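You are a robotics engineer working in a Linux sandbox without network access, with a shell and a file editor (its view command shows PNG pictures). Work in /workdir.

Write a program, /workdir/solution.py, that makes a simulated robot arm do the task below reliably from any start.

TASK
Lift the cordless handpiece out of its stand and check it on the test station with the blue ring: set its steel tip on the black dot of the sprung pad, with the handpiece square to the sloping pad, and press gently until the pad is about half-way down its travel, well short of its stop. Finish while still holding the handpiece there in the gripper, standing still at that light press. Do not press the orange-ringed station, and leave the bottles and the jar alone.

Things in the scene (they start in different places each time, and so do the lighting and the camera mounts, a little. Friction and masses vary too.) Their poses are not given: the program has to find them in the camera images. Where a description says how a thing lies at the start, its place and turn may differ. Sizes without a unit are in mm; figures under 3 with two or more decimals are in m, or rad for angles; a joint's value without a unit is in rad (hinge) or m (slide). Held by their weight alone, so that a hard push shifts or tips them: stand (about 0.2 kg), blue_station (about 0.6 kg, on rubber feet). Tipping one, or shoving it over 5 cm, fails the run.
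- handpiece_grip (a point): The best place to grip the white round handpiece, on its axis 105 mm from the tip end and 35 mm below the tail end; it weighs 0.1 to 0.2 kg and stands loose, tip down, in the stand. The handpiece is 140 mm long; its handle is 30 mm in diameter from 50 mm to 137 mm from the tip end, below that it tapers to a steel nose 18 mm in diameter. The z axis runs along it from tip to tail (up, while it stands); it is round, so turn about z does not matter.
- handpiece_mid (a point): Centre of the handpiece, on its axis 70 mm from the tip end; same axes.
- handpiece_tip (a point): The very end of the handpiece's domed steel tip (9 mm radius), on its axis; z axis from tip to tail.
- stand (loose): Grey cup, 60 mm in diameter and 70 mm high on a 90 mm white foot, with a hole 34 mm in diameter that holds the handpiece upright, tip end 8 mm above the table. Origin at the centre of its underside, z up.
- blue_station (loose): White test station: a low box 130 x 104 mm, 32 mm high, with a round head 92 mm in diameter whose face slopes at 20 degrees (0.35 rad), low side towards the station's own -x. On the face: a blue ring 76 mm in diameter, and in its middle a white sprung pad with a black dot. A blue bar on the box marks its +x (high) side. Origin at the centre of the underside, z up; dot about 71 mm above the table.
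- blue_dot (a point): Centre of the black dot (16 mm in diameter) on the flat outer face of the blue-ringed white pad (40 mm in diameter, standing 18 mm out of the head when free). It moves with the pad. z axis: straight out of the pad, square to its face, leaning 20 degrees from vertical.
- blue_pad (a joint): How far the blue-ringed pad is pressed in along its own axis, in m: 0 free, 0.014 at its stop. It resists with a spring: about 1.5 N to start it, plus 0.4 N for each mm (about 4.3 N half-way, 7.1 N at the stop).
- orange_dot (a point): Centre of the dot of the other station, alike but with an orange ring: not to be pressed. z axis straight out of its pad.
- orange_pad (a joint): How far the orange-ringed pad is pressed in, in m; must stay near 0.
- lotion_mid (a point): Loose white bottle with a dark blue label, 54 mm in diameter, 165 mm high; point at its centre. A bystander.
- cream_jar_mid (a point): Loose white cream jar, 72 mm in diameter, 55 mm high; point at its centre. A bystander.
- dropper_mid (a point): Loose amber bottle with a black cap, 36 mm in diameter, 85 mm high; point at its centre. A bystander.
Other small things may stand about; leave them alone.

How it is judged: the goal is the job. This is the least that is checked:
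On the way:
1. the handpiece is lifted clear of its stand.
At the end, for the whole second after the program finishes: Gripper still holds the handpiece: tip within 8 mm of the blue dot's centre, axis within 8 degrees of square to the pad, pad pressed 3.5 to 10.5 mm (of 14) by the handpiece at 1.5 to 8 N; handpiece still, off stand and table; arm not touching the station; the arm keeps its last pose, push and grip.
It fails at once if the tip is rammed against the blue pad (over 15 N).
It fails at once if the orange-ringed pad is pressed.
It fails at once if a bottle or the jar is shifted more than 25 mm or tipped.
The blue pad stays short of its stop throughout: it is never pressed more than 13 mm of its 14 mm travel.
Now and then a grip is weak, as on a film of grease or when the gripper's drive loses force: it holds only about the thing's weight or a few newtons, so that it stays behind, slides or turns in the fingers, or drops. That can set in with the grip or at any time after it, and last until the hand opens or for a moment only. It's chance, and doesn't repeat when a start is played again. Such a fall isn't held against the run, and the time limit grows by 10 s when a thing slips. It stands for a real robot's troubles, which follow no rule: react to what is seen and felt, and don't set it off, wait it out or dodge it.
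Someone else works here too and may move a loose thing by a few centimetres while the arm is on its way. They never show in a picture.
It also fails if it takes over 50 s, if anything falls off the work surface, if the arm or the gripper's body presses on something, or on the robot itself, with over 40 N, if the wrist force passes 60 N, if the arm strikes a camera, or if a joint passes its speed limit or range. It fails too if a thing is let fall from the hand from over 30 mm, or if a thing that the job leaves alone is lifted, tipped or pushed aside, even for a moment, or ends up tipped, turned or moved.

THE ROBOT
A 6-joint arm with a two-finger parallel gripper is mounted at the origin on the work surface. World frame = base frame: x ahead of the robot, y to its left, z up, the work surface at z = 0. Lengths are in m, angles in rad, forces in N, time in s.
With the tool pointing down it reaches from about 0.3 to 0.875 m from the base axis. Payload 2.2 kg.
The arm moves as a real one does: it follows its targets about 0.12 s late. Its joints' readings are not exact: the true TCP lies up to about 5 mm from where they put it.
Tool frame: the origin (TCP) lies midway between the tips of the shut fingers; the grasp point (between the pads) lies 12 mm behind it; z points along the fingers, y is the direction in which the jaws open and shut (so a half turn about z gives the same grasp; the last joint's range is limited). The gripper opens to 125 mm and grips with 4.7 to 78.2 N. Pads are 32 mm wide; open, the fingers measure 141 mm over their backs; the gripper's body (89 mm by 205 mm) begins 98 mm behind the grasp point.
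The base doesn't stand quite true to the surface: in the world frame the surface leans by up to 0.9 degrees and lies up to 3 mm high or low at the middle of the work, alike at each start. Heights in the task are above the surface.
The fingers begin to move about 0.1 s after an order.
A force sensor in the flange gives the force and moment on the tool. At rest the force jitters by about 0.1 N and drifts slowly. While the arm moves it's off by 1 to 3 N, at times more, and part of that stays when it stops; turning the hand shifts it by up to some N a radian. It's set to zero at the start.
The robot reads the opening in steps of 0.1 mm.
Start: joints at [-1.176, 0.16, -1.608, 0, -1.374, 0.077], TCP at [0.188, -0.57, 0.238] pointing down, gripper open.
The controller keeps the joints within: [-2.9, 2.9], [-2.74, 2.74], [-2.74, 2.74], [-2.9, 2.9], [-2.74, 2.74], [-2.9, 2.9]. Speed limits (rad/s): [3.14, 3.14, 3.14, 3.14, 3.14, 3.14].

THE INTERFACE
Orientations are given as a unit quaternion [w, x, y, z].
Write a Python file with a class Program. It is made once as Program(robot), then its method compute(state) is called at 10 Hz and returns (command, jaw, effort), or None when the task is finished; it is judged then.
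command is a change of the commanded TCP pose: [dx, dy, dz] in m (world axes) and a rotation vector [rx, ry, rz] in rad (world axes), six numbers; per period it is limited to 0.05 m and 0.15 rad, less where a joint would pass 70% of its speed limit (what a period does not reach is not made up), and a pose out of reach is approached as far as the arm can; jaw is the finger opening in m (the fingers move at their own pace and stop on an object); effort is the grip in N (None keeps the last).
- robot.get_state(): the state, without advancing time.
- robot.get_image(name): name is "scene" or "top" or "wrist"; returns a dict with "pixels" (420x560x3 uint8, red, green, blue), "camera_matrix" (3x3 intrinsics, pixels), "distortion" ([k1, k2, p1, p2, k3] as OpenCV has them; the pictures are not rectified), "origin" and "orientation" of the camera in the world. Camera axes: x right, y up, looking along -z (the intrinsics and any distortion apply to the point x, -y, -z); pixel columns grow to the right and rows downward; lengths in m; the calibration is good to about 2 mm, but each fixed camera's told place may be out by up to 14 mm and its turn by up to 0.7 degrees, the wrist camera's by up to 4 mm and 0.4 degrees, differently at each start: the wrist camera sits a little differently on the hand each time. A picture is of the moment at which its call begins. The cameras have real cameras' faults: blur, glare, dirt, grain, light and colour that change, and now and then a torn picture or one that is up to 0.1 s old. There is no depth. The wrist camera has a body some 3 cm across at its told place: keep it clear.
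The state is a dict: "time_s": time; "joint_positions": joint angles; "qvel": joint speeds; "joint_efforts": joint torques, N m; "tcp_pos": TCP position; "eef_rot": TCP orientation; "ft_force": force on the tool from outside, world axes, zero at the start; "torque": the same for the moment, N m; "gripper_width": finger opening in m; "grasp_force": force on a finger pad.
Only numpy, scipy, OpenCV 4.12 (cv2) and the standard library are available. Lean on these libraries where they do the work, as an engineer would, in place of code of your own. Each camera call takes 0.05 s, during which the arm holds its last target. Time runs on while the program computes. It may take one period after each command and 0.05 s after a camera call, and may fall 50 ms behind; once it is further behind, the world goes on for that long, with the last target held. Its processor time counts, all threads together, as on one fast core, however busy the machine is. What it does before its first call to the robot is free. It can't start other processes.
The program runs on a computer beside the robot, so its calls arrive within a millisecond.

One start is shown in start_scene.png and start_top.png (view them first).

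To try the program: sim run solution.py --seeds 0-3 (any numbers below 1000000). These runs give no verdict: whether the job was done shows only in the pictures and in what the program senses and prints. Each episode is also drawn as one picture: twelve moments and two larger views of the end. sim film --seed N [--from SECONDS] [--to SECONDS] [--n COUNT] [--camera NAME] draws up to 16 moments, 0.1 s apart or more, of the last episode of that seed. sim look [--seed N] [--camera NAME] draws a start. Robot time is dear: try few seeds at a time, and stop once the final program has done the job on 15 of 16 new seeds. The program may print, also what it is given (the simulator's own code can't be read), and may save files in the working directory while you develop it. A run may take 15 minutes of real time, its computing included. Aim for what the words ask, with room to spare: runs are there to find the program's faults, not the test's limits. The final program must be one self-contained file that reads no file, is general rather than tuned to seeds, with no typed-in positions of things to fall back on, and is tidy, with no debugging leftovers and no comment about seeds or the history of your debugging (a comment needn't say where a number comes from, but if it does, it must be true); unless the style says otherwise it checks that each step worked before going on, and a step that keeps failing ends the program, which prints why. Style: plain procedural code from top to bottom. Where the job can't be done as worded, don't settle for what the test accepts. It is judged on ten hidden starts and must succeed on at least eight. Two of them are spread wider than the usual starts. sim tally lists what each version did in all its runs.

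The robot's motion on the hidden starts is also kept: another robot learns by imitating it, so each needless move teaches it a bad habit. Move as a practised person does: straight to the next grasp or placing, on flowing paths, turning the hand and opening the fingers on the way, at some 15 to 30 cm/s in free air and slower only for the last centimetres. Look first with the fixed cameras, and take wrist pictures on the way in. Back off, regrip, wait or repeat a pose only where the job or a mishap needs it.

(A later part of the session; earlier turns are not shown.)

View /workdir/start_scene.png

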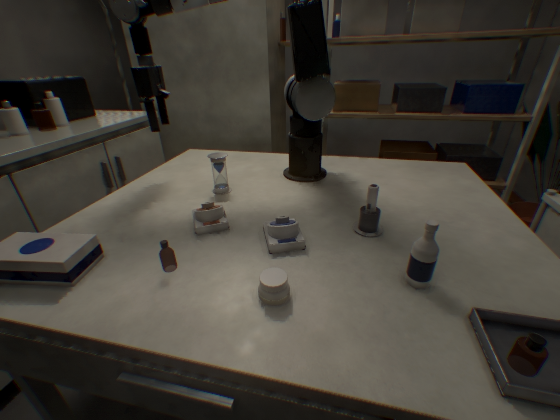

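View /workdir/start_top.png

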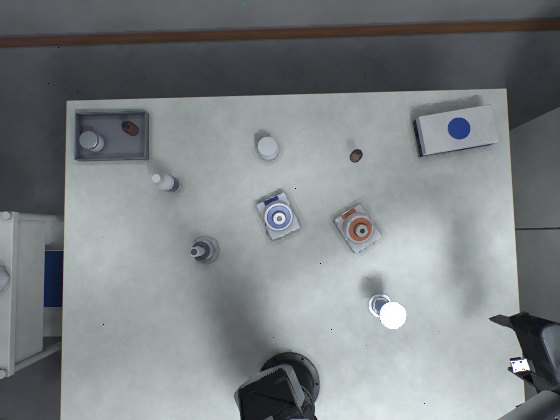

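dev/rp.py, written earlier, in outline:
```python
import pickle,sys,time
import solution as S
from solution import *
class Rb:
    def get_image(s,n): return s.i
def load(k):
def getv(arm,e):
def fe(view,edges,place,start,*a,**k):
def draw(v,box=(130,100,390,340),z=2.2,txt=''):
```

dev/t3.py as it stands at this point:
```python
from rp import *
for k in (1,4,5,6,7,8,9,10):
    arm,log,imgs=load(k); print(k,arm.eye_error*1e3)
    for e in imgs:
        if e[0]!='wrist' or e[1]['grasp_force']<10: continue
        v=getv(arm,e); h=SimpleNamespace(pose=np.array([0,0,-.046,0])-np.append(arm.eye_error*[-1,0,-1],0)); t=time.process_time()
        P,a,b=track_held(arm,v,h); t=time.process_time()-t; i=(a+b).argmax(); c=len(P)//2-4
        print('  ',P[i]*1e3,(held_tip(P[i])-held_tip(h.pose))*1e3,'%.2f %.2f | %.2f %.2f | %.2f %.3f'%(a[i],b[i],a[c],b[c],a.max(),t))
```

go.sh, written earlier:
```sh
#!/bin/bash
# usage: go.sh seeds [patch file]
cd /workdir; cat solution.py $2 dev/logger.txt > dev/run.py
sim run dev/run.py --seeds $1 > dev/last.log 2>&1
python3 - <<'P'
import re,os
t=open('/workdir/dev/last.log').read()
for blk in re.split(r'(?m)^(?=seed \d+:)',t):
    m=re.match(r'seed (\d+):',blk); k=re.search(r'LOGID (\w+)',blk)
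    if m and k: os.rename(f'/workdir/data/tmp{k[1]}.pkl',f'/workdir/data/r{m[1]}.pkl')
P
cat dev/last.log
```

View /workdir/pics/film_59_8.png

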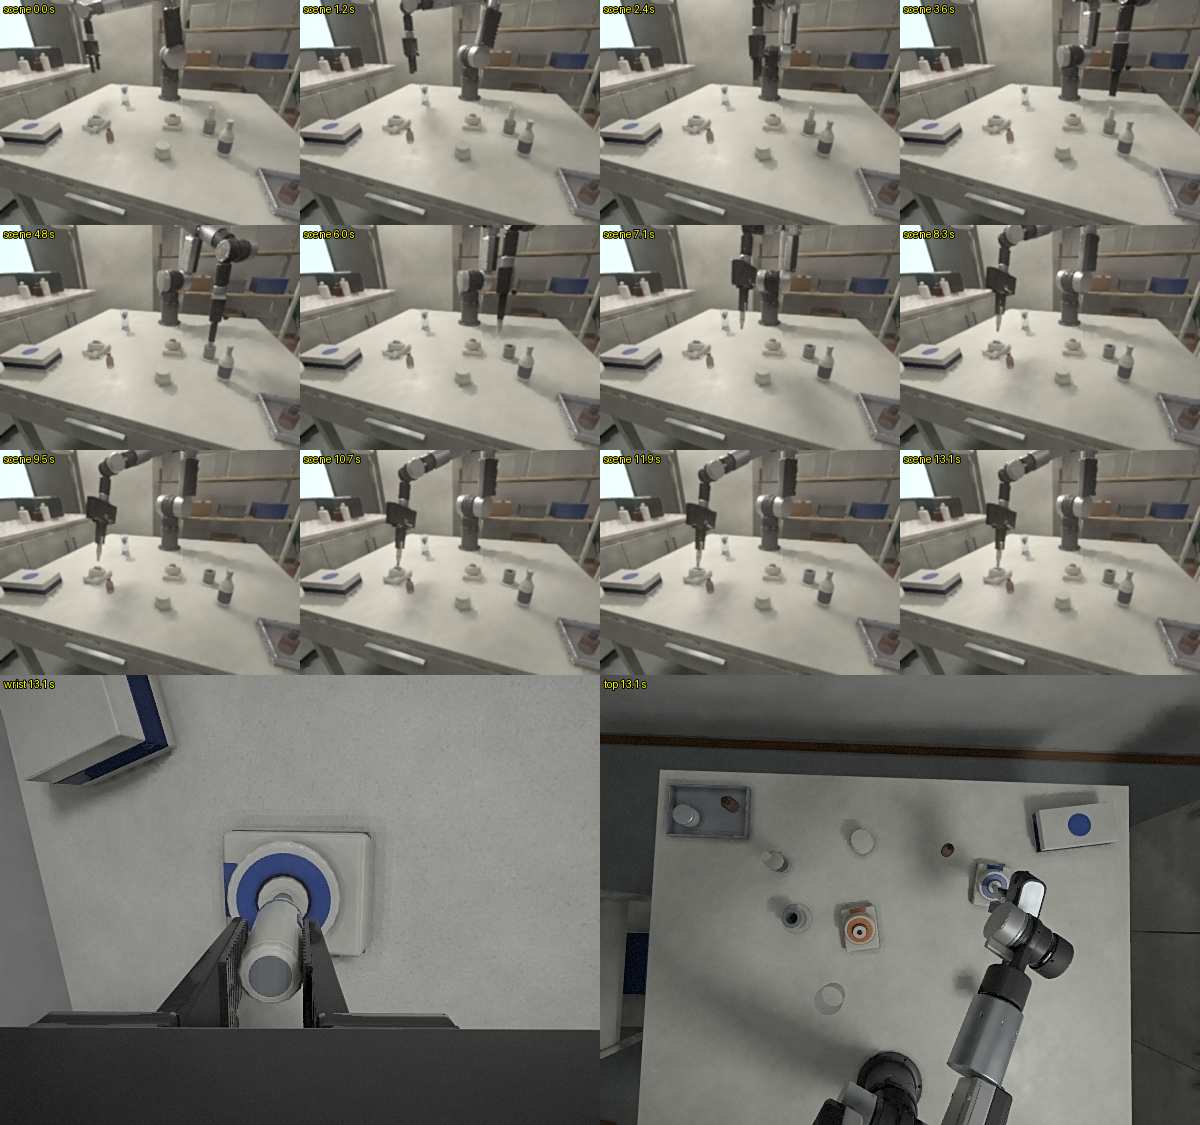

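```bash
cd /workdir; dev/go.sh 18-29 | grep -v -e '  stand ' -e '  station ' -e drawn -e ' press ' -e printed -e LOGID| cut -c1-250
```

```text
seed 18: ran (12.81 s, 0.11 s of it while the program computed)
  peaks (forces smoothed over 0.04 s; joint_speed as a share of its limit): {'wrist_N': 5.15, 'joint_speed': 0.35}; upsets: ['blue_station was moved 35 mm at 8.2 s']
    The tip is not over the dot; lining up again.
       rest [4.16 3.91 4.08] 7.0
    Holding the pad pressed about 6.7 mm at 4.1 N.
seed 19: ran (9.97 s, 0.22 s of it while the program computed)
  peaks (forces smoothed over 0.04 s; joint_speed as a share of its limit): {'wrist_N': 5.12, 'joint_speed': 0.28}
       rest [3.89 4.09 4.04] 7.0
    Holding the pad pressed about 6.6 mm at 4.0 N.
seed 20: ran (11.58 s, 0.13 s of it while the program computed)
  peaks (forces smoothed over 0.04 s; joint_speed as a share of its limit): {'wrist_N': 4.94, 'joint_speed': 0.33}; upsets: ['blue_station was moved 26 mm at 1.9 s']
       rest [3.94 3.82 3.84] 7.0
    Holding the pad pressed about 6.5 mm at 3.9 N.
seed 21: ran (10.77 s, 0.12 s of it while the program computed)
  peaks (forces smoothed over 0.04 s; joint_speed as a share of its limit): {'wrist_N': 5.02, 'joint_speed': 0.31}
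       rest [4.15 4.15 4.15] 7.0
    Holding the pad pressed about 6.8 mm at 4.1 N.
seed 22: ran (9.67 s, 0.12 s of it while the program computed)
  peaks (forces smoothed over 0.04 s; joint_speed as a share of its limit): {'wrist_N': 5.17, 'joint_speed': 0.27}
       rest [4.07 4.14 4.08] 7.0
    Holding the pad pressed about 6.7 mm at 4.1 N.
seed 23: ran (9.68 s, 0.13 s of it while the program computed)
  peaks (forces smoothed over 0.04 s; joint_speed as a share of its limit): {'wrist_N': 4.19, 'joint_speed': 0.37}; upsets: ['blue_station was moved 27 mm at 3.0 s']
       rest [4.32 4.5  4.44] 7.0
    Holding the pad pressed about 7.1 mm at 4.4 N.
seed 24: ran (10.34 s, 0.19 s of it while the program computed)
  peaks (forces smoothed over 0.04 s; joint_speed as a share of its limit): {'wrist_N': 7.11, 'joint_speed': 0.4}; upsets: ['blue_station was moved 35 mm at 2.4 s']
       rest [3.74 3.82 3.83] 7.0
    Holding the pad pressed about 6.4 mm at 3.8 N.
seed 25: ran (8.75 s, 0.1 s of it while the program computed)
  peaks (forces smoothed over 0.04 s; joint_speed as a share of its limit): {'wrist_N': 4.57, 'joint_speed': 0.3}
       rest [4.28 4.45 4.51] 7.0
    Holding the pad pressed about 7.1 mm at 4.4 N.
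seed 26: ran (10.79 s, 0.19 s of it while the program computed)
  peaks (forces smoothed over 0.04 s; joint_speed as a share of its limit): {'wrist_N': 5.61, 'joint_speed': 0.33}
       rest [3.71 3.85 4.29] 7.0
    Holding the pad pressed about 6.6 mm at 3.9 N.
seed 27: ran (10.48 s, 0.13 s of it while the program computed)
  peaks (forces smoothed over 0.04 s; joint_speed as a share of its limit): {'wrist_N': 6.2, 'joint_speed': 0.4}; upsets: ['blue_station was moved 32 mm at 2.2 s']
       rest [3.73 3.63 3.66] 7.0
    Holding the pad pressed about 6.2 mm at 3.7 N.
seed 28: ran (10.47 s, 0.17 s of it while the program computed)
  peaks (forces smoothed over 0.04 s; joint_speed as a share of its limit): {'wrist_N': 5.2, 'joint_speed': 0.29}
       rest [3.56 3.73 3.85] 7.0
    Holding the pad pressed about 6.3 mm at 3.7 N.
seed 29: ran (10.77 s, 0.12 s of it while the program computed)
  peaks (forces smoothed over 0.04 s; joint_speed as a share of its limit): {'wrist_N': 4.1, 'joint_speed': 0.34}
       rest [3.96 4.15 3.97] 7.0
    Holding the pad pressed about 6.6 mm at 4.0 N.
12 run
```

```bash
cd /workdir; cat > dev/slip_tpl.txt <<'E'

_MODE='@MODE@'
_P0=Program
_flag={'press':False,'used':False}
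_press0=press
def press(arm,station,held):
    _flag['press']=True
    r=yield from _press0(arm,station,held)
    if _MODE=='weak' and not _flag['used']:
        _flag['used']=True; yield from hold(arm,3)
    _flag['press']=False
    return r
class Program(_P0):
    closed=None; n=0; f0=None; on=False
    def compute(s,st):
        o=_P0.compute(s,st)
        if o is None: return o
        c,j,e=o; z=st['tcp_pos'][2]
        if s.closed is None and st['grasp_force']>10: s.closed=st['tcp_pos'].copy()
        if s.closed is not None and not _flag['used']:
            up=z-s.closed[2]
            if _MODE=='behind':
                if up<.035: j=.0305
                else: _flag['used']=True
            if _MODE=='slide':
                s.n+=1
                if s.n<=2: j=.0305
                else: _flag['used']=True
            if _MODE=='drop' and np.linalg.norm(st['tcp_pos'][:2]-s.closed[:2])>.07:
                s.n+=1; j=.033
                if s.n>2: _flag['used']=True
            if _MODE=='weak' and _flag['press']:
                s.n+=1
                if s.n>9: j=.0298
        return c,j,e
E
for m in behind slide drop weak; do sed "s/@MODE@/$m/" dev/slip_tpl.txt > dev/p_$m.txt; done
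F="grep -v -e drawn -e printed -e LOGID -e None"
dev/go.sh 19 dev/p_behind.txt | $F | grep -v -e ' press ' -e ' station '; dev/go.sh 21 dev/p_slide.txt | $F;  dev/go.sh 22 dev/p_weak.txt | $F; dev/go.sh 26 dev/p_drop.txt | $F; grep drawn dev/last.log
```

```text
seed 19: ran (12.54 s, 0.14 s of it while the program computed)
  peaks (forces smoothed over 0.04 s; joint_speed as a share of its limit): {'wrist_N': 5.14, 'joint_speed': 0.29}
       stand 2.39 0.207 [546.3, 0.3, -1.4, -0.6, -0.1] 2.3917
       stand 2.64 0.147 [546.9, 0.6, -1.6, -0.4, 0.3] 2.6417
       stand 2.89 0.098 [547.4, 0.8, -1.6, -0.4, 0.4] 2.8917
       stand 3.14 0.048 [547.5, 0.8, -1.0, -0.3, 0.7] 3.1417
       stand 3.39 0.015 [547.5, 0.9, -0.6, -0.3, 0.8] 3.3917
       stand 3.64 0.0 [547.4, 1.0, -0.5, -0.3, 0.8] 3.6417
       SLIP 4.6917 [  1.4   0.  -10.2 210. ]
    Outcome lost 4.9417
       stand 5.44 0.115 [546.7, 0.5, -0.2, 2.5, 1.4] 5.4417
       stand 5.69 0.075 [546.7, 0.5, -0.1, 2.4, 1.5] 5.6917
       stand 5.94 0.03 [546.7, 0.6, -0.1, 2.4, 1.6] 5.9417
       stand 6.19 0.006 [546.6, 0.9, -0.2, 2.4, 1.6] 6.1917
       SLIP 9.9917 [ -0.4   0.  -40.9  20.3]
       rest [3.82 3.72 3.77] 7.0
    Holding the pad pressed about 5.7 mm at 3.8 N.
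1 run
seed 21: ran (11.59 s, 0.14 s of it while the program computed)
  peaks (forces smoothed over 0.04 s; joint_speed as a share of its limit): {'wrist_N': 5.08, 'joint_speed': 0.31}
       stand 2.14 0.155 [593.4, -237.1, -0.5, -0.2, 0.0] 2.1417
       stand 2.39 0.104 [593.9, -237.1, -0.3, -0.1, 0.1] 2.3917
       stand 2.64 0.054 [594.2, -237.2, 0.3, 0.0, 0.1] 2.6417
       stand 2.89 0.018 [594.5, -237.2, 0.5, -0.0, 0.1] 2.8917
       stand 3.14 0.001 [594.5, -237.0, 0.4, -0.0, 0.0] 3.1417
       SLIP 4.1917 [ -0.1   0.  -38.2  -0. ]
       station 6.44 [604.8, 247.7, 3.2, -382.3] 6.4417 [0.4, 0.0, -37.3, -27.0] 16.1
       station 6.69 [605.1, 247.7, 2.7, -380.7] 6.6917 [0.4, 0.0, -37.3, -27.0] 3.5
       station 6.94 [604.9, 247.7, 2.8, -378.9] 6.9417 [0.4, 0.0, -37.3, -27.0] 0.7
       station 7.19 [604.4, 247.9, 3.8, -378.9] 7.1917 [0.4, 0.0, -37.3, -27.0] 0.3
       press -15.4 -1.02 -0.0 -1.02
       press -15.1 -1.45 -0.0 -1.23
       station 7.54 [604.3, 247.8, 4.1, -377.7] 7.5417 [0.4, 0.0, -37.3, -27.0] 0.1
       press -14.6 -0.64 -0.0 -1.04
       press -13.2 -0.69 -0.0 -0.95
       press -11.5 -1.19 -0.0 -1.0
       station 7.89 [604.4, 247.8, 3.6, -376.6] 7.8917 [0.3, 0.0, -37.3, -22.5] 0.5
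       press -9.7 -1.22 -0.0 -1.03
       press -8.7 -0.68 -0.0 -0.98
       press -7.2 -1.48 -0.0 -1.05
       station 8.24 [604.5, 247.8, 3.8, -378.1] 8.2417 [0.3, 0.0, -37.3, -22.5] 0.5
       press -5.4 -1.18 -0.0 -1.06
       press -4.5 -0.76 -0.0 -1.03
       press -3.0 -1.12 -0.0 -1.04
       station 8.59 [604.5, 247.9, 4.0, -379.2] 8.5917 [0.3, 0.0, -37.3, -22.5] 0.6
       press -1.2 -1.45 -0.0 -1.07
       press -0.3 -1.21 -0.0 -1.08
       press 1.2 -1.25 1.4 -1.1
       station 8.94 [604.6, 247.8, 4.0, -379.3] 8.9417 [0.3, 0.0, -37.3, -22.5] 0.6
       press 3.0 -1.05 3.0 -1.09
       press 3.9 -0.16 3.6 -1.09
       press 5.1 0.77 3.6 -1.1
       station 9.29 [604.5, 247.8, 4.3, -379.3] 9.2917 [0.4, 0.0, -37.3, -31.5] 0.6
       press 6.8 1.48 3.6 -1.11
       press 7.9 2.23 3.6 -1.11
       station 9.84 [604.3, 247.8, 4.4, -378.8] 9.8417 [-0.1, 0.0, -36.0, 4.5] 3.9
       rest [3.62 3.86 3.94] 6.9
    Holding the pad pressed about 6.4 mm at 3.8 N.
1 run
seed 22: ran (21.87 s, 0.12 s of it while the program computed)
  peaks (forces smoothed over 0.04 s; joint_speed as a share of its limit): {'wrist_N': 5.17, 'joint_speed': 0.27}
       stand 2.48 0.098 [559.5, -163.5, -0.9, -0.4, 0.6] 2.475
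       stand 2.73 0.05 [559.5, -163.4, -0.8, -0.4, 0.7] 2.725
       stand 2.98 0.015 [559.5, -163.3, -0.6, -0.3, 0.7] 2.975
       stand 3.23 0.0 [559.5, -163.0, -0.5, -0.3, 0.6] 3.225
       station 5.47 [541.7, 83.9, 2.2, 346.2] 5.475 [-0.4, 0.0, -45.9, 0.0] 18.4
       station 5.72 [542.3, 84.4, 0.9, 348.9] 5.725 [-0.4, 0.0, -45.9, 0.0] 0.5
       station 5.97 [542.6, 84.5, 0.3, 347.9] 5.975 [-0.4, 0.0, -45.9, 0.0] 0.2
       press -13.2 -1.65 -0.0 -1.65
       press -10.2 -2.08 -0.0 -1.86
       station 6.33 [542.8, 84.7, -0.3, 346.9] 6.325 [-0.4, 0.0, -45.9, 0.0] 0.1
       press -8.6 -1.85 -0.0 -1.86
       press -7.5 -1.95 -0.0 -1.88
       press -5.9 -1.34 -0.0 -1.77
       station 6.67 [542.9, 84.7, -0.6, 347.2] 6.675 [-0.4, 0.0, -45.9, 0.0] 0.2
       press -4.1 -2.0 -0.0 -1.81
       press -3.0 -1.91 -0.0 -1.83
       press -1.5 -2.09 -0.0 -1.86
       station 7.03 [542.9, 84.8, -0.7, 350.5] 7.025 [-0.4, 0.0, -45.9, 0.0] 0.2
       press 0.2 -2.01 0.4 -1.88
       press 1.2 -1.91 1.4 -1.88
       press 2.5 -0.28 1.8 -1.89
       station 7.38 [542.9, 84.8, -0.8, 350.7] 7.375 [-0.4, 0.0, -45.9, 0.0] 0.2
       press 4.1 0.53 1.8 -1.89
       press 5.3 0.75 1.8 -1.91
       press 6.7 1.21 1.8 -1.93
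       station 7.72 [542.9, 84.8, -0.9, 348.3] 7.725 [-0.4, 0.0, -45.9, 0.0] 0.2
       SLIP 8.075 [ -0.9   0.  -51.9  15. ]
       station 8.07 [543.0, 84.9, -1.0, 348.3] 8.075 [-0.9, 0.0, -51.9, 15.0] 1.8
       rest [1.66 1.38 1.67] 7.2
       station 8.93 [543.0, 85.0, -1.0, 350.4] 8.925 [-0.8, 0.0, -52.8, 10.5] 1.4
       rest [2.16 1.93 1.99] 11.1
       SLIP 9.775 [ -0.2   0.  -58.8  -4.5]
       station 9.78 [543.1, 85.0, -1.5, 351.2] 9.775 [-0.2, 0.0, -58.8, -4.5] 0.1
       rest [1.61 1.65 1.66] 15.2
    Outcome weak 10.725
       cup 11.82 0.224 [559.0, -165.2, 0.7, 0.0, 0.0] 11.825
       cup 12.07 0.164 [558.6, -164.8, 0.3, 0.0, 0.0] 12.075
       cup 12.32 0.11 [558.1, -163.9, 0.2, 0.0, 0.0] 12.325
       cup 12.57 0.079 [557.6, -163.4, 0.3, 0.0, 0.0] 12.575
       cup 12.82 0.069 [557.4, -163.0, 0.2, 0.0, 0.0] 12.825
       cup 13.07 0.059 [557.3, -162.8, 0.3, 0.0, 0.0] 13.075
       stand 14.82 0.014 [556.9, -161.8, -0.8, 3.3, 1.2] 14.825
       station 17.18 [542.1, 84.2, 0.7, 348.3] 17.175 [-0.4, 0.0, -44.1, 17.8] 19.3
       station 17.43 [542.7, 84.6, -0.2, 345.7] 17.425 [-0.4, 0.0, -43.7, 17.8] 0.4
       station 17.68 [542.8, 84.6, -0.2, 344.9] 17.675 [-0.4, 0.0, -43.7, 17.8] 0.1
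       press -18.3 -1.96 -0.0 -1.96
       press -16.0 -2.12 -0.0 -2.04
       station 18.02 [542.8, 84.7, -0.4, 344.7] 18.025 [-0.4, 0.0, -43.7, 17.8] 0.0
       press -14.5 -1.68 -0.0 -1.92
       press -13.4 -1.89 -0.0 -1.91
       press -11.8 -2.06 -0.0 -1.94
       station 18.38 [542.9, 84.7, -0.5, 344.5] 18.375 [-0.4, 0.0, -43.7, 17.8] 0.1
       press -9.9 -2.15 -0.0 -1.98
       press -8.9 -2.06 -0.0 -1.99
       press -7.4 -1.88 -0.0 -1.98
       station 18.73 [543.0, 84.8, -0.6, 348.2] 18.725 [-0.4, 0.0, -43.7, 17.8] 0.1
       press -5.7 -2.3 -0.0 -2.01
       press -4.6 -1.92 -0.0 -2.0
       press -3.2 -2.05 -0.0 -2.01
       station 19.07 [543.0, 84.8, -0.8, 349.3] 19.075 [-0.3, 0.0, -43.7, 13.3] 0.4
       press -1.5 -2.2 -0.0 -2.02
       press -0.4 -2.08 -0.0 -2.03
       press 0.8 -0.5 0.2 -2.04
       station 19.43 [543.0, 84.8, -0.9, 347.8] 19.425 [-0.4, 0.0, -43.7, 17.8] 0.1
       press 2.4 0.11 0.2 -2.05
       press 3.6 0.67 0.2 -2.06
       press 5.0 1.1 0.2 -2.08
       station 19.77 [542.9, 84.7, -0.7, 350.2] 19.775 [-0.4, 0.0, -43.7, 17.8] 0.1
       station 20.12 [542.8, 84.6, -0.4, 352.0] 20.125 [-0.4, 0.0, -43.7, 17.8] 0.1
       rest [4.52 4.56 4.73] 7.0
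    Holding the pad pressed about 7.4 mm at 4.6 N.
1 run
seed 26: ran (17.08 s, 0.13 s of it while the program computed)
  peaks (forces smoothed over 0.04 s; joint_speed as a share of its limit): {'wrist_N': 4.97, 'joint_speed': 0.33}
       stand 2.68 0.199 [655.7, 53.7, -1.3, -0.6, -0.0] 2.6833
       stand 2.93 0.138 [656.4, 54.0, -1.6, -0.7, 0.0] 2.9333
       stand 3.18 0.091 [656.8, 54.0, -1.4, -0.7, 0.1] 3.1833
       stand 3.43 0.041 [656.8, 53.8, -0.9, -0.6, 0.3] 3.4333
       stand 3.68 0.011 [656.6, 53.7, -0.5, -0.5, 0.3] 3.6833
       station 5.88 [557.5, -245.6, 2.5, -326.3] 5.8833 [0.2, 0.0, -46.0, 0.0] 99.5
       station 6.13 [557.8, -244.9, 1.8, -321.6] 6.1333 [0.2, 0.0, -46.0, 0.0] 69.5
    Outcome lost 6.1333
    Outcome missed 10.0333
    Outcome missed 11.9333
    Outcome missed 13.7833
    Outcome missed 15.6833
    Giving up: no grip on the handpiece held
1 run
seed 26 drawn, picture: /workdir/pics/film_75_26.png
```

```bash
cd /workdir; sim film --seed 26 --from 5.3 --to 7.6 --n 12 --camera scene; cat > dev/t3.py <<'E'
from rp import *
ims=[]
for k,js in [(19,(-12,-9,-7,-5,-4,-3)),(21,(-12,-9,-7,-5,-4,-3))]:
    arm,log,imgs=load(k)
    for j in js:
        v=getv(arm,imgs[j]); v.blockers=[]; ims.append(draw(v,(180,170,340,335),2,'%.2f'%arm.state['time_s']))
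sheet(ims,6)
E
python3 dev/t3.py
```

View /workdir/pics/film_75_26.png

View /workdir/pics/m.png

```text
picture: /workdir/pics/part_0_26.png
```

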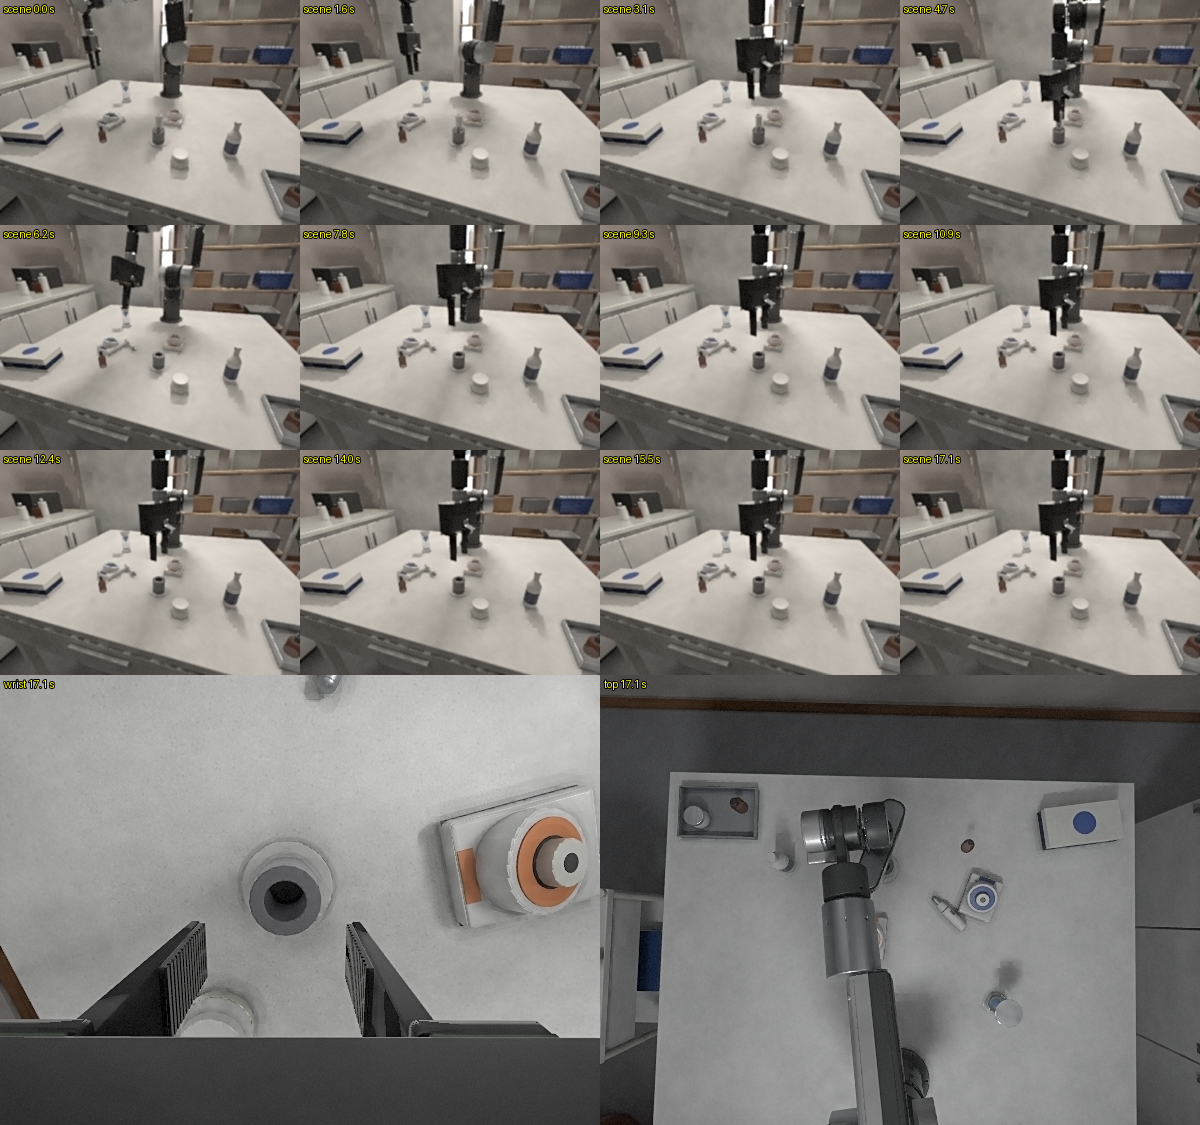

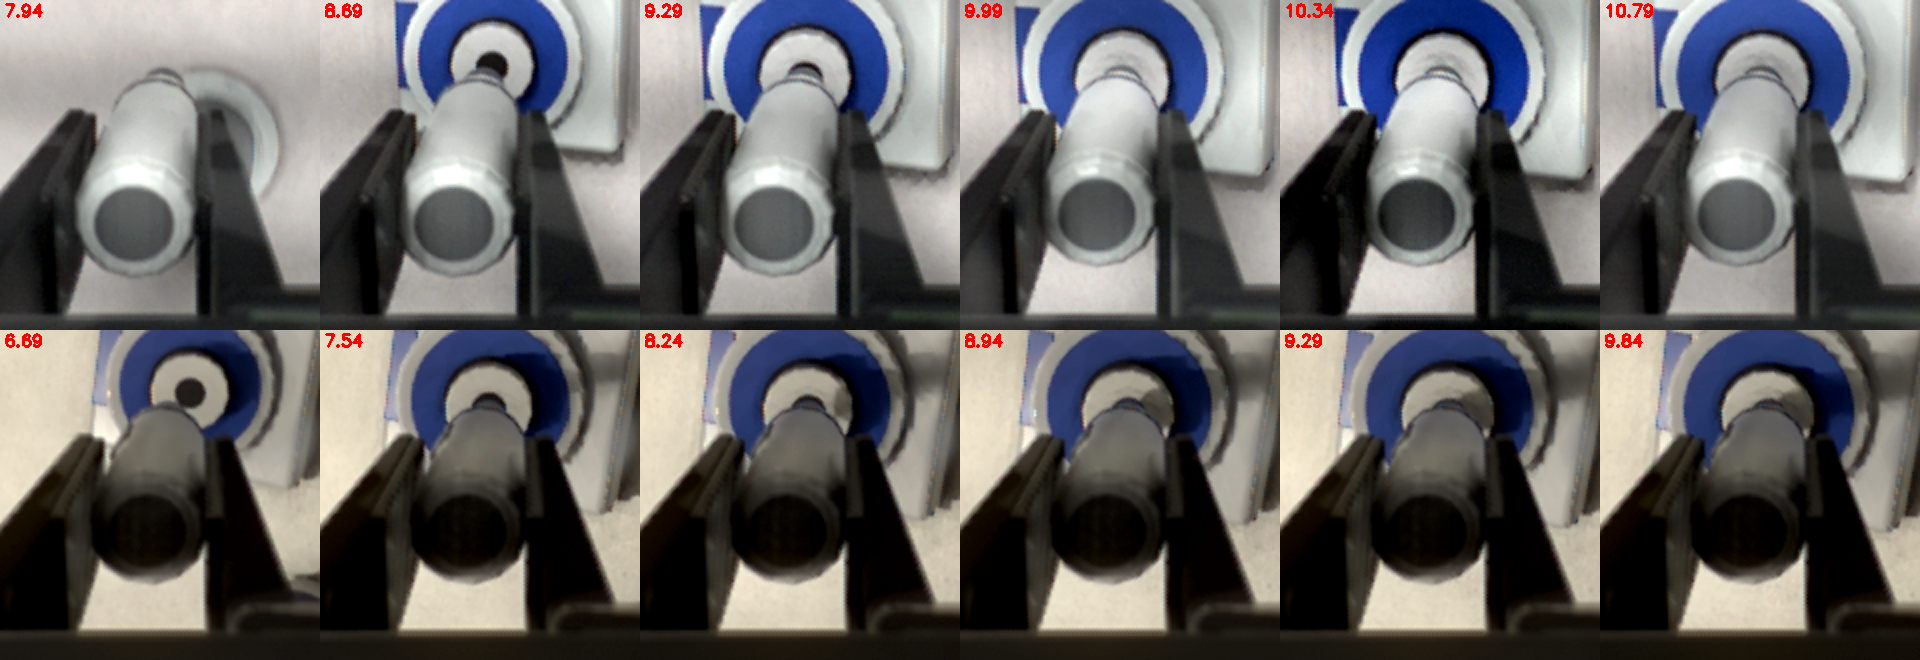

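```bash
cd /workdir; cat > dev/t3.py <<'E'
from rp import *
import glob
np.set_printoptions(precision=2)
arm,log,imgs=load(19)
for st,o in log:
    if 9.3<st['time_s']<10.6: print(round(st['time_s'],2),st['grasp_force'],st['gripper_width'],st['ft_force'],o and o[1:])
for k in range(30):
    try: arm,log,imgs=load(k)
    except Exception as e: continue
    g=[round(st['grasp_force']) for st,o in log if st['grasp_force']>0]; q=np.array([st['joint_positions'] for st,o in log])
    print(k,sorted(set(g)),q.min(0),q.max(0))
def fk(q):
    R=np.eye(3);p=np.zeros(3)
    for a,o,qq in zip('zyyzyz',[[0,0,0],[0,0,.3396],[0,.0159,.4041],[0,0,.5444],[0,0,0],[0,-.0618,0]],q*[1,1,-1,1,-1,1]):
        p=p+R@o; R=R@turn(a,qq)
    return p+R@[0,0,.3934],R*[-1,-1,1]
def ik(p,R,q):
    f=lambda q:np.r_[fk(q)[0]-p,rotation_vector(fk(q)[1]@R.T)*.3]
    r=least_squares(f,q); return r.x,np.abs(r.fun).max()
for x,y in [(.4,0),(.65,0),(.4,.33),(.62,.33),(.4,-.33),(.62,-.33)]:
  for psi in (-.6,.6):
    for side in (-1,1):
      if side*y>0: continue
      q=np.array([np.arctan2(y,x),.16,-1.6,0,-1.37,np.arctan2(y,x)-psi-side*1.57]); 
      for a in np.linspace(0,1.1,5):
        R=turn('z',psi)@turn('y',-.35)@pointing_down(side*np.pi/2)@turn('y',-a); q,e=ik(np.array([x-.03,y,.16]),R,q)
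      print(x,y,psi,side,q,round(e,4))
E
python3 dev/t3.py
```

```text
9.44 29.956098976635985 0.029325 [ 0.14  0.44 -2.18] (0.0, 30.0)
9.54 29.956604315930235 0.029325 [ 0.34  0.4  -1.95] (0.0, 30.0)
9.64 29.95608138042371 0.029325 [ 0.32  0.61 -1.51] (0.0, 30.0)
9.79 29.956653400895448 0.029325 [-0.21  0.36 -1.5 ] (0.0, 30.0)
9.89 30.143876457586884 0.029325 [ 0.43  0.46 -1.29] (0.0, 30.0)
9.99 30.000821258872747 0.029325 [ 0.21 -0.07 -2.2 ] (0.0, 75.0)
10.14 75.00190795612525 0.028865000000000002 [-0.79  0.21 -0.34] (0.0, 75.0)
10.24 75.0013696732367 0.028865000000000002 [-1.68 -0.04  0.13] (0.0, 75.0)
10.34 75.00100836780803 0.028865000000000002 [-1.75 -0.16  0.81] (0.0, 75.0)
10.49 75.00189043135833 0.028865000000000002 [-1.92  0.29  1.24] (0.0, 75.0)
10.59 75.00115510148134 0.028865000000000002 [-1.71  0.6   1.09] (0.0, 75.0)
0 [] [-1.18  0.02 -1.74 -0.   -1.39  0.08] [-0.33  0.19 -1.62  0.   -1.27  1.01]
1 [30] [-1.18 -0.32 -2.16 -0.03 -1.41  0.08] [ 0.3   0.17 -1.62  0.08 -0.83  1.95]
2 [] [-1.18 -0.32 -2.05 -0.   -1.42  0.08] [ 0.42  0.17 -1.62  0.   -1.26  2.28]
3 [] [-1.18 -0.18 -1.93 -0.   -1.4   0.08] [-0.03  0.17 -1.62  0.   -1.26  1.89]
4 [2, 30] [-1.18 -0.54 -2.37 -0.15 -1.41  0.08] [ 0.34  0.26 -1.62  0.   -0.87  2.24]
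5 [30] [-1.18 -0.36 -2.13 -0.39 -1.4   0.08] [ 0.87  0.17 -1.62  0.   -1.04  2.71]
6 [30] [-1.18 -0.16 -2.02 -0.28 -1.39  0.08] [ 0.53  0.2  -1.62  0.   -0.86  2.4 ]
7 [25, 30] [-1.18 -0.52 -2.32 -0.   -1.39  0.08] [ 0.04  0.17 -1.62  0.13 -0.9   1.22]
8 [30] [-1.18 -0.44 -2.13 -0.04 -1.45  0.08] [ 0.62  0.22 -1.62  0.17 -0.85  2.29]
9 [30] [-1.18 -0.47 -2.31 -0.   -1.39  0.08] [-0.25  0.17 -1.62  0.27 -1.    0.81]
10 [0, 30] [-1.18 -0.24 -2.09 -0.   -1.39  0.08] [-0.17  0.17 -1.62  0.22 -0.88  0.97]
11 [30] [-1.18 -0.48 -2.22 -0.04 -1.45  0.08] [ 0.38  0.17 -1.62  0.1  -0.84  2.21]
12 [30] [-1.18 -0.67 -2.45 -0.17 -1.42  0.08] [ 0.06  0.52 -1.33  0.   -0.94  2.07]
13 [30] [-1.18 -0.83 -2.55 -0.22 -1.4   0.08] [ 0.12  0.4  -1.49  0.   -1.04  2.24]
14 [30] [-1.18 -0.38 -2.12 -0.   -1.42  0.08] [ 0.21  0.17 -1.62  0.34 -1.03  1.56]
15 [30] [-1.18 -0.43 -2.15 -0.04 -1.45  0.08] [ 0.46  0.17 -1.62  0.11 -0.84  2.18]
16 [30] [-1.18 -0.31 -2.21 -0.   -1.42  0.08] [-0.26  0.17 -1.62  0.26 -0.92  0.89]
17 [30] [-1.18 -0.43 -2.18 -0.01 -1.41  0.08] [ 0.44  0.38 -1.52  0.26 -0.93  1.91]
18 [30] [-1.18 -0.54 -2.24 -0.02 -1.45  0.08] [ 0.59  0.17 -1.62  0.32 -0.97  2.09]
19 [0, 30, 75] [-1.18 -0.22 -2.06 -0.   -1.39  0.08] [ 0.09  0.17 -1.62  0.18 -0.87  1.61]
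20 [30] [-1.18 -0.48 -2.24 -0.   -1.43  0.08] [ 0.53  0.29 -1.62  0.34 -1.08  1.61]
21 [0, 1, 11, 30, 75] [-1.18 -0.07 -1.9  -0.38 -1.4   0.08] [ 0.72  0.36 -1.53  0.   -1.01  2.68]
22 [0, 1, 30, 75] [-1.18 -0.42 -2.25 -0.   -1.39  0.08] [ 0.19  0.24 -1.62  0.11 -0.82  1.4 ]
23 [30] [-1.18 -0.37 -2.08 -0.27 -1.43  0.08] [ 0.4   0.17 -1.62  0.   -0.85  2.38]
24 [30] [-1.18 -0.65 -2.46 -0.3  -1.41  0.08] [ 0.45  0.22 -1.62  0.   -1.01  2.53]
25 [30] [-1.18 -0.72 -2.44 -0.   -1.39  0.08] [-0.37  0.17 -1.62  0.25 -1.06  0.82]
26 [8, 30] [-1.18 -0.22 -2.03 -0.07 -1.39  0.08] [ 0.15  0.4  -1.49  0.   -1.04  2.05]
27 [30] [-1.18 -0.43 -2.29 -0.22 -1.4   0.08] [ 0.29  0.38 -1.5   0.   -0.87  2.19]
28 [23, 28, 30] [-1.18 -0.39 -2.09 -0.   -1.44  0.08] [ 0.29  0.17 -1.62  0.31 -0.98  1.4 ]
29 [30] [-1.18 -0.48 -2.18 -0.18 -1.46  0.08] [ 0.67  0.25 -1.62  0.   -0.83  2.28]
0.4 0 -0.6 -1 [-1.07 -0.21 -2.52  1.05 -1.48  0.4 ] 0.0
0.4 0 -0.6 1 [ 0.62  0.52 -1.83 -0.48 -1.83  0.01] 0.0
0.4 0 0.6 -1 [-0.5   0.52 -1.71  0.61 -1.89  0.13] 0.0
0.4 0 0.6 1 [ 1.19 -0.21 -2.71 -0.99 -1.45 -0.19] 0.0
0.65 0 -0.6 -1 [-0.6   0.21 -2.09  1.33 -1.16  0.54] 0.0
0.65 0 -0.6 1 [ 0.44  0.99 -1.09 -0.69 -1.97 -0.27] 0.0
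0.65 0 0.6 -1 [-0.37  0.99 -0.94  0.79 -2.04  0.44] 0.0
0.65 0 0.6 1 [ 0.58  0.21 -2.31 -1.45 -1.11 -0.3 ] 0.0
0.4 0.33 -0.6 -1 [ 0.86 -1.49 -3.16 -0.16 -0.35  2.93] 0.0026
0.4 0.33 0.6 -1 [ 0.05  0.34 -1.93  1.   -1.55  0.4 ] 0.0
0.62 0.33 -0.6 -1 [ 0.12 -0.02 -2.35  1.87 -0.63  0.49] 0.0
0.62 0.33 0.6 -1 [ 0.03  0.77 -1.29  1.   -1.68  0.57] 0.0
0.4 -0.33 -0.6 1 [ 0.03  0.34 -2.12 -0.95 -1.49 -0.21] 0.0
0.4 -0.33 0.6 1 [-0.41 -1.45 -3.22 -0.94 -0.44 -1.69] 0.0005
0.62 -0.33 -0.6 1 [ 0.02  0.77 -1.48 -0.96 -1.61 -0.39] 0.0
0.62 -0.33 0.6 1 [-0.4  -0.02 -2.53 -2.45 -0.58 -0.04] 0.0
```

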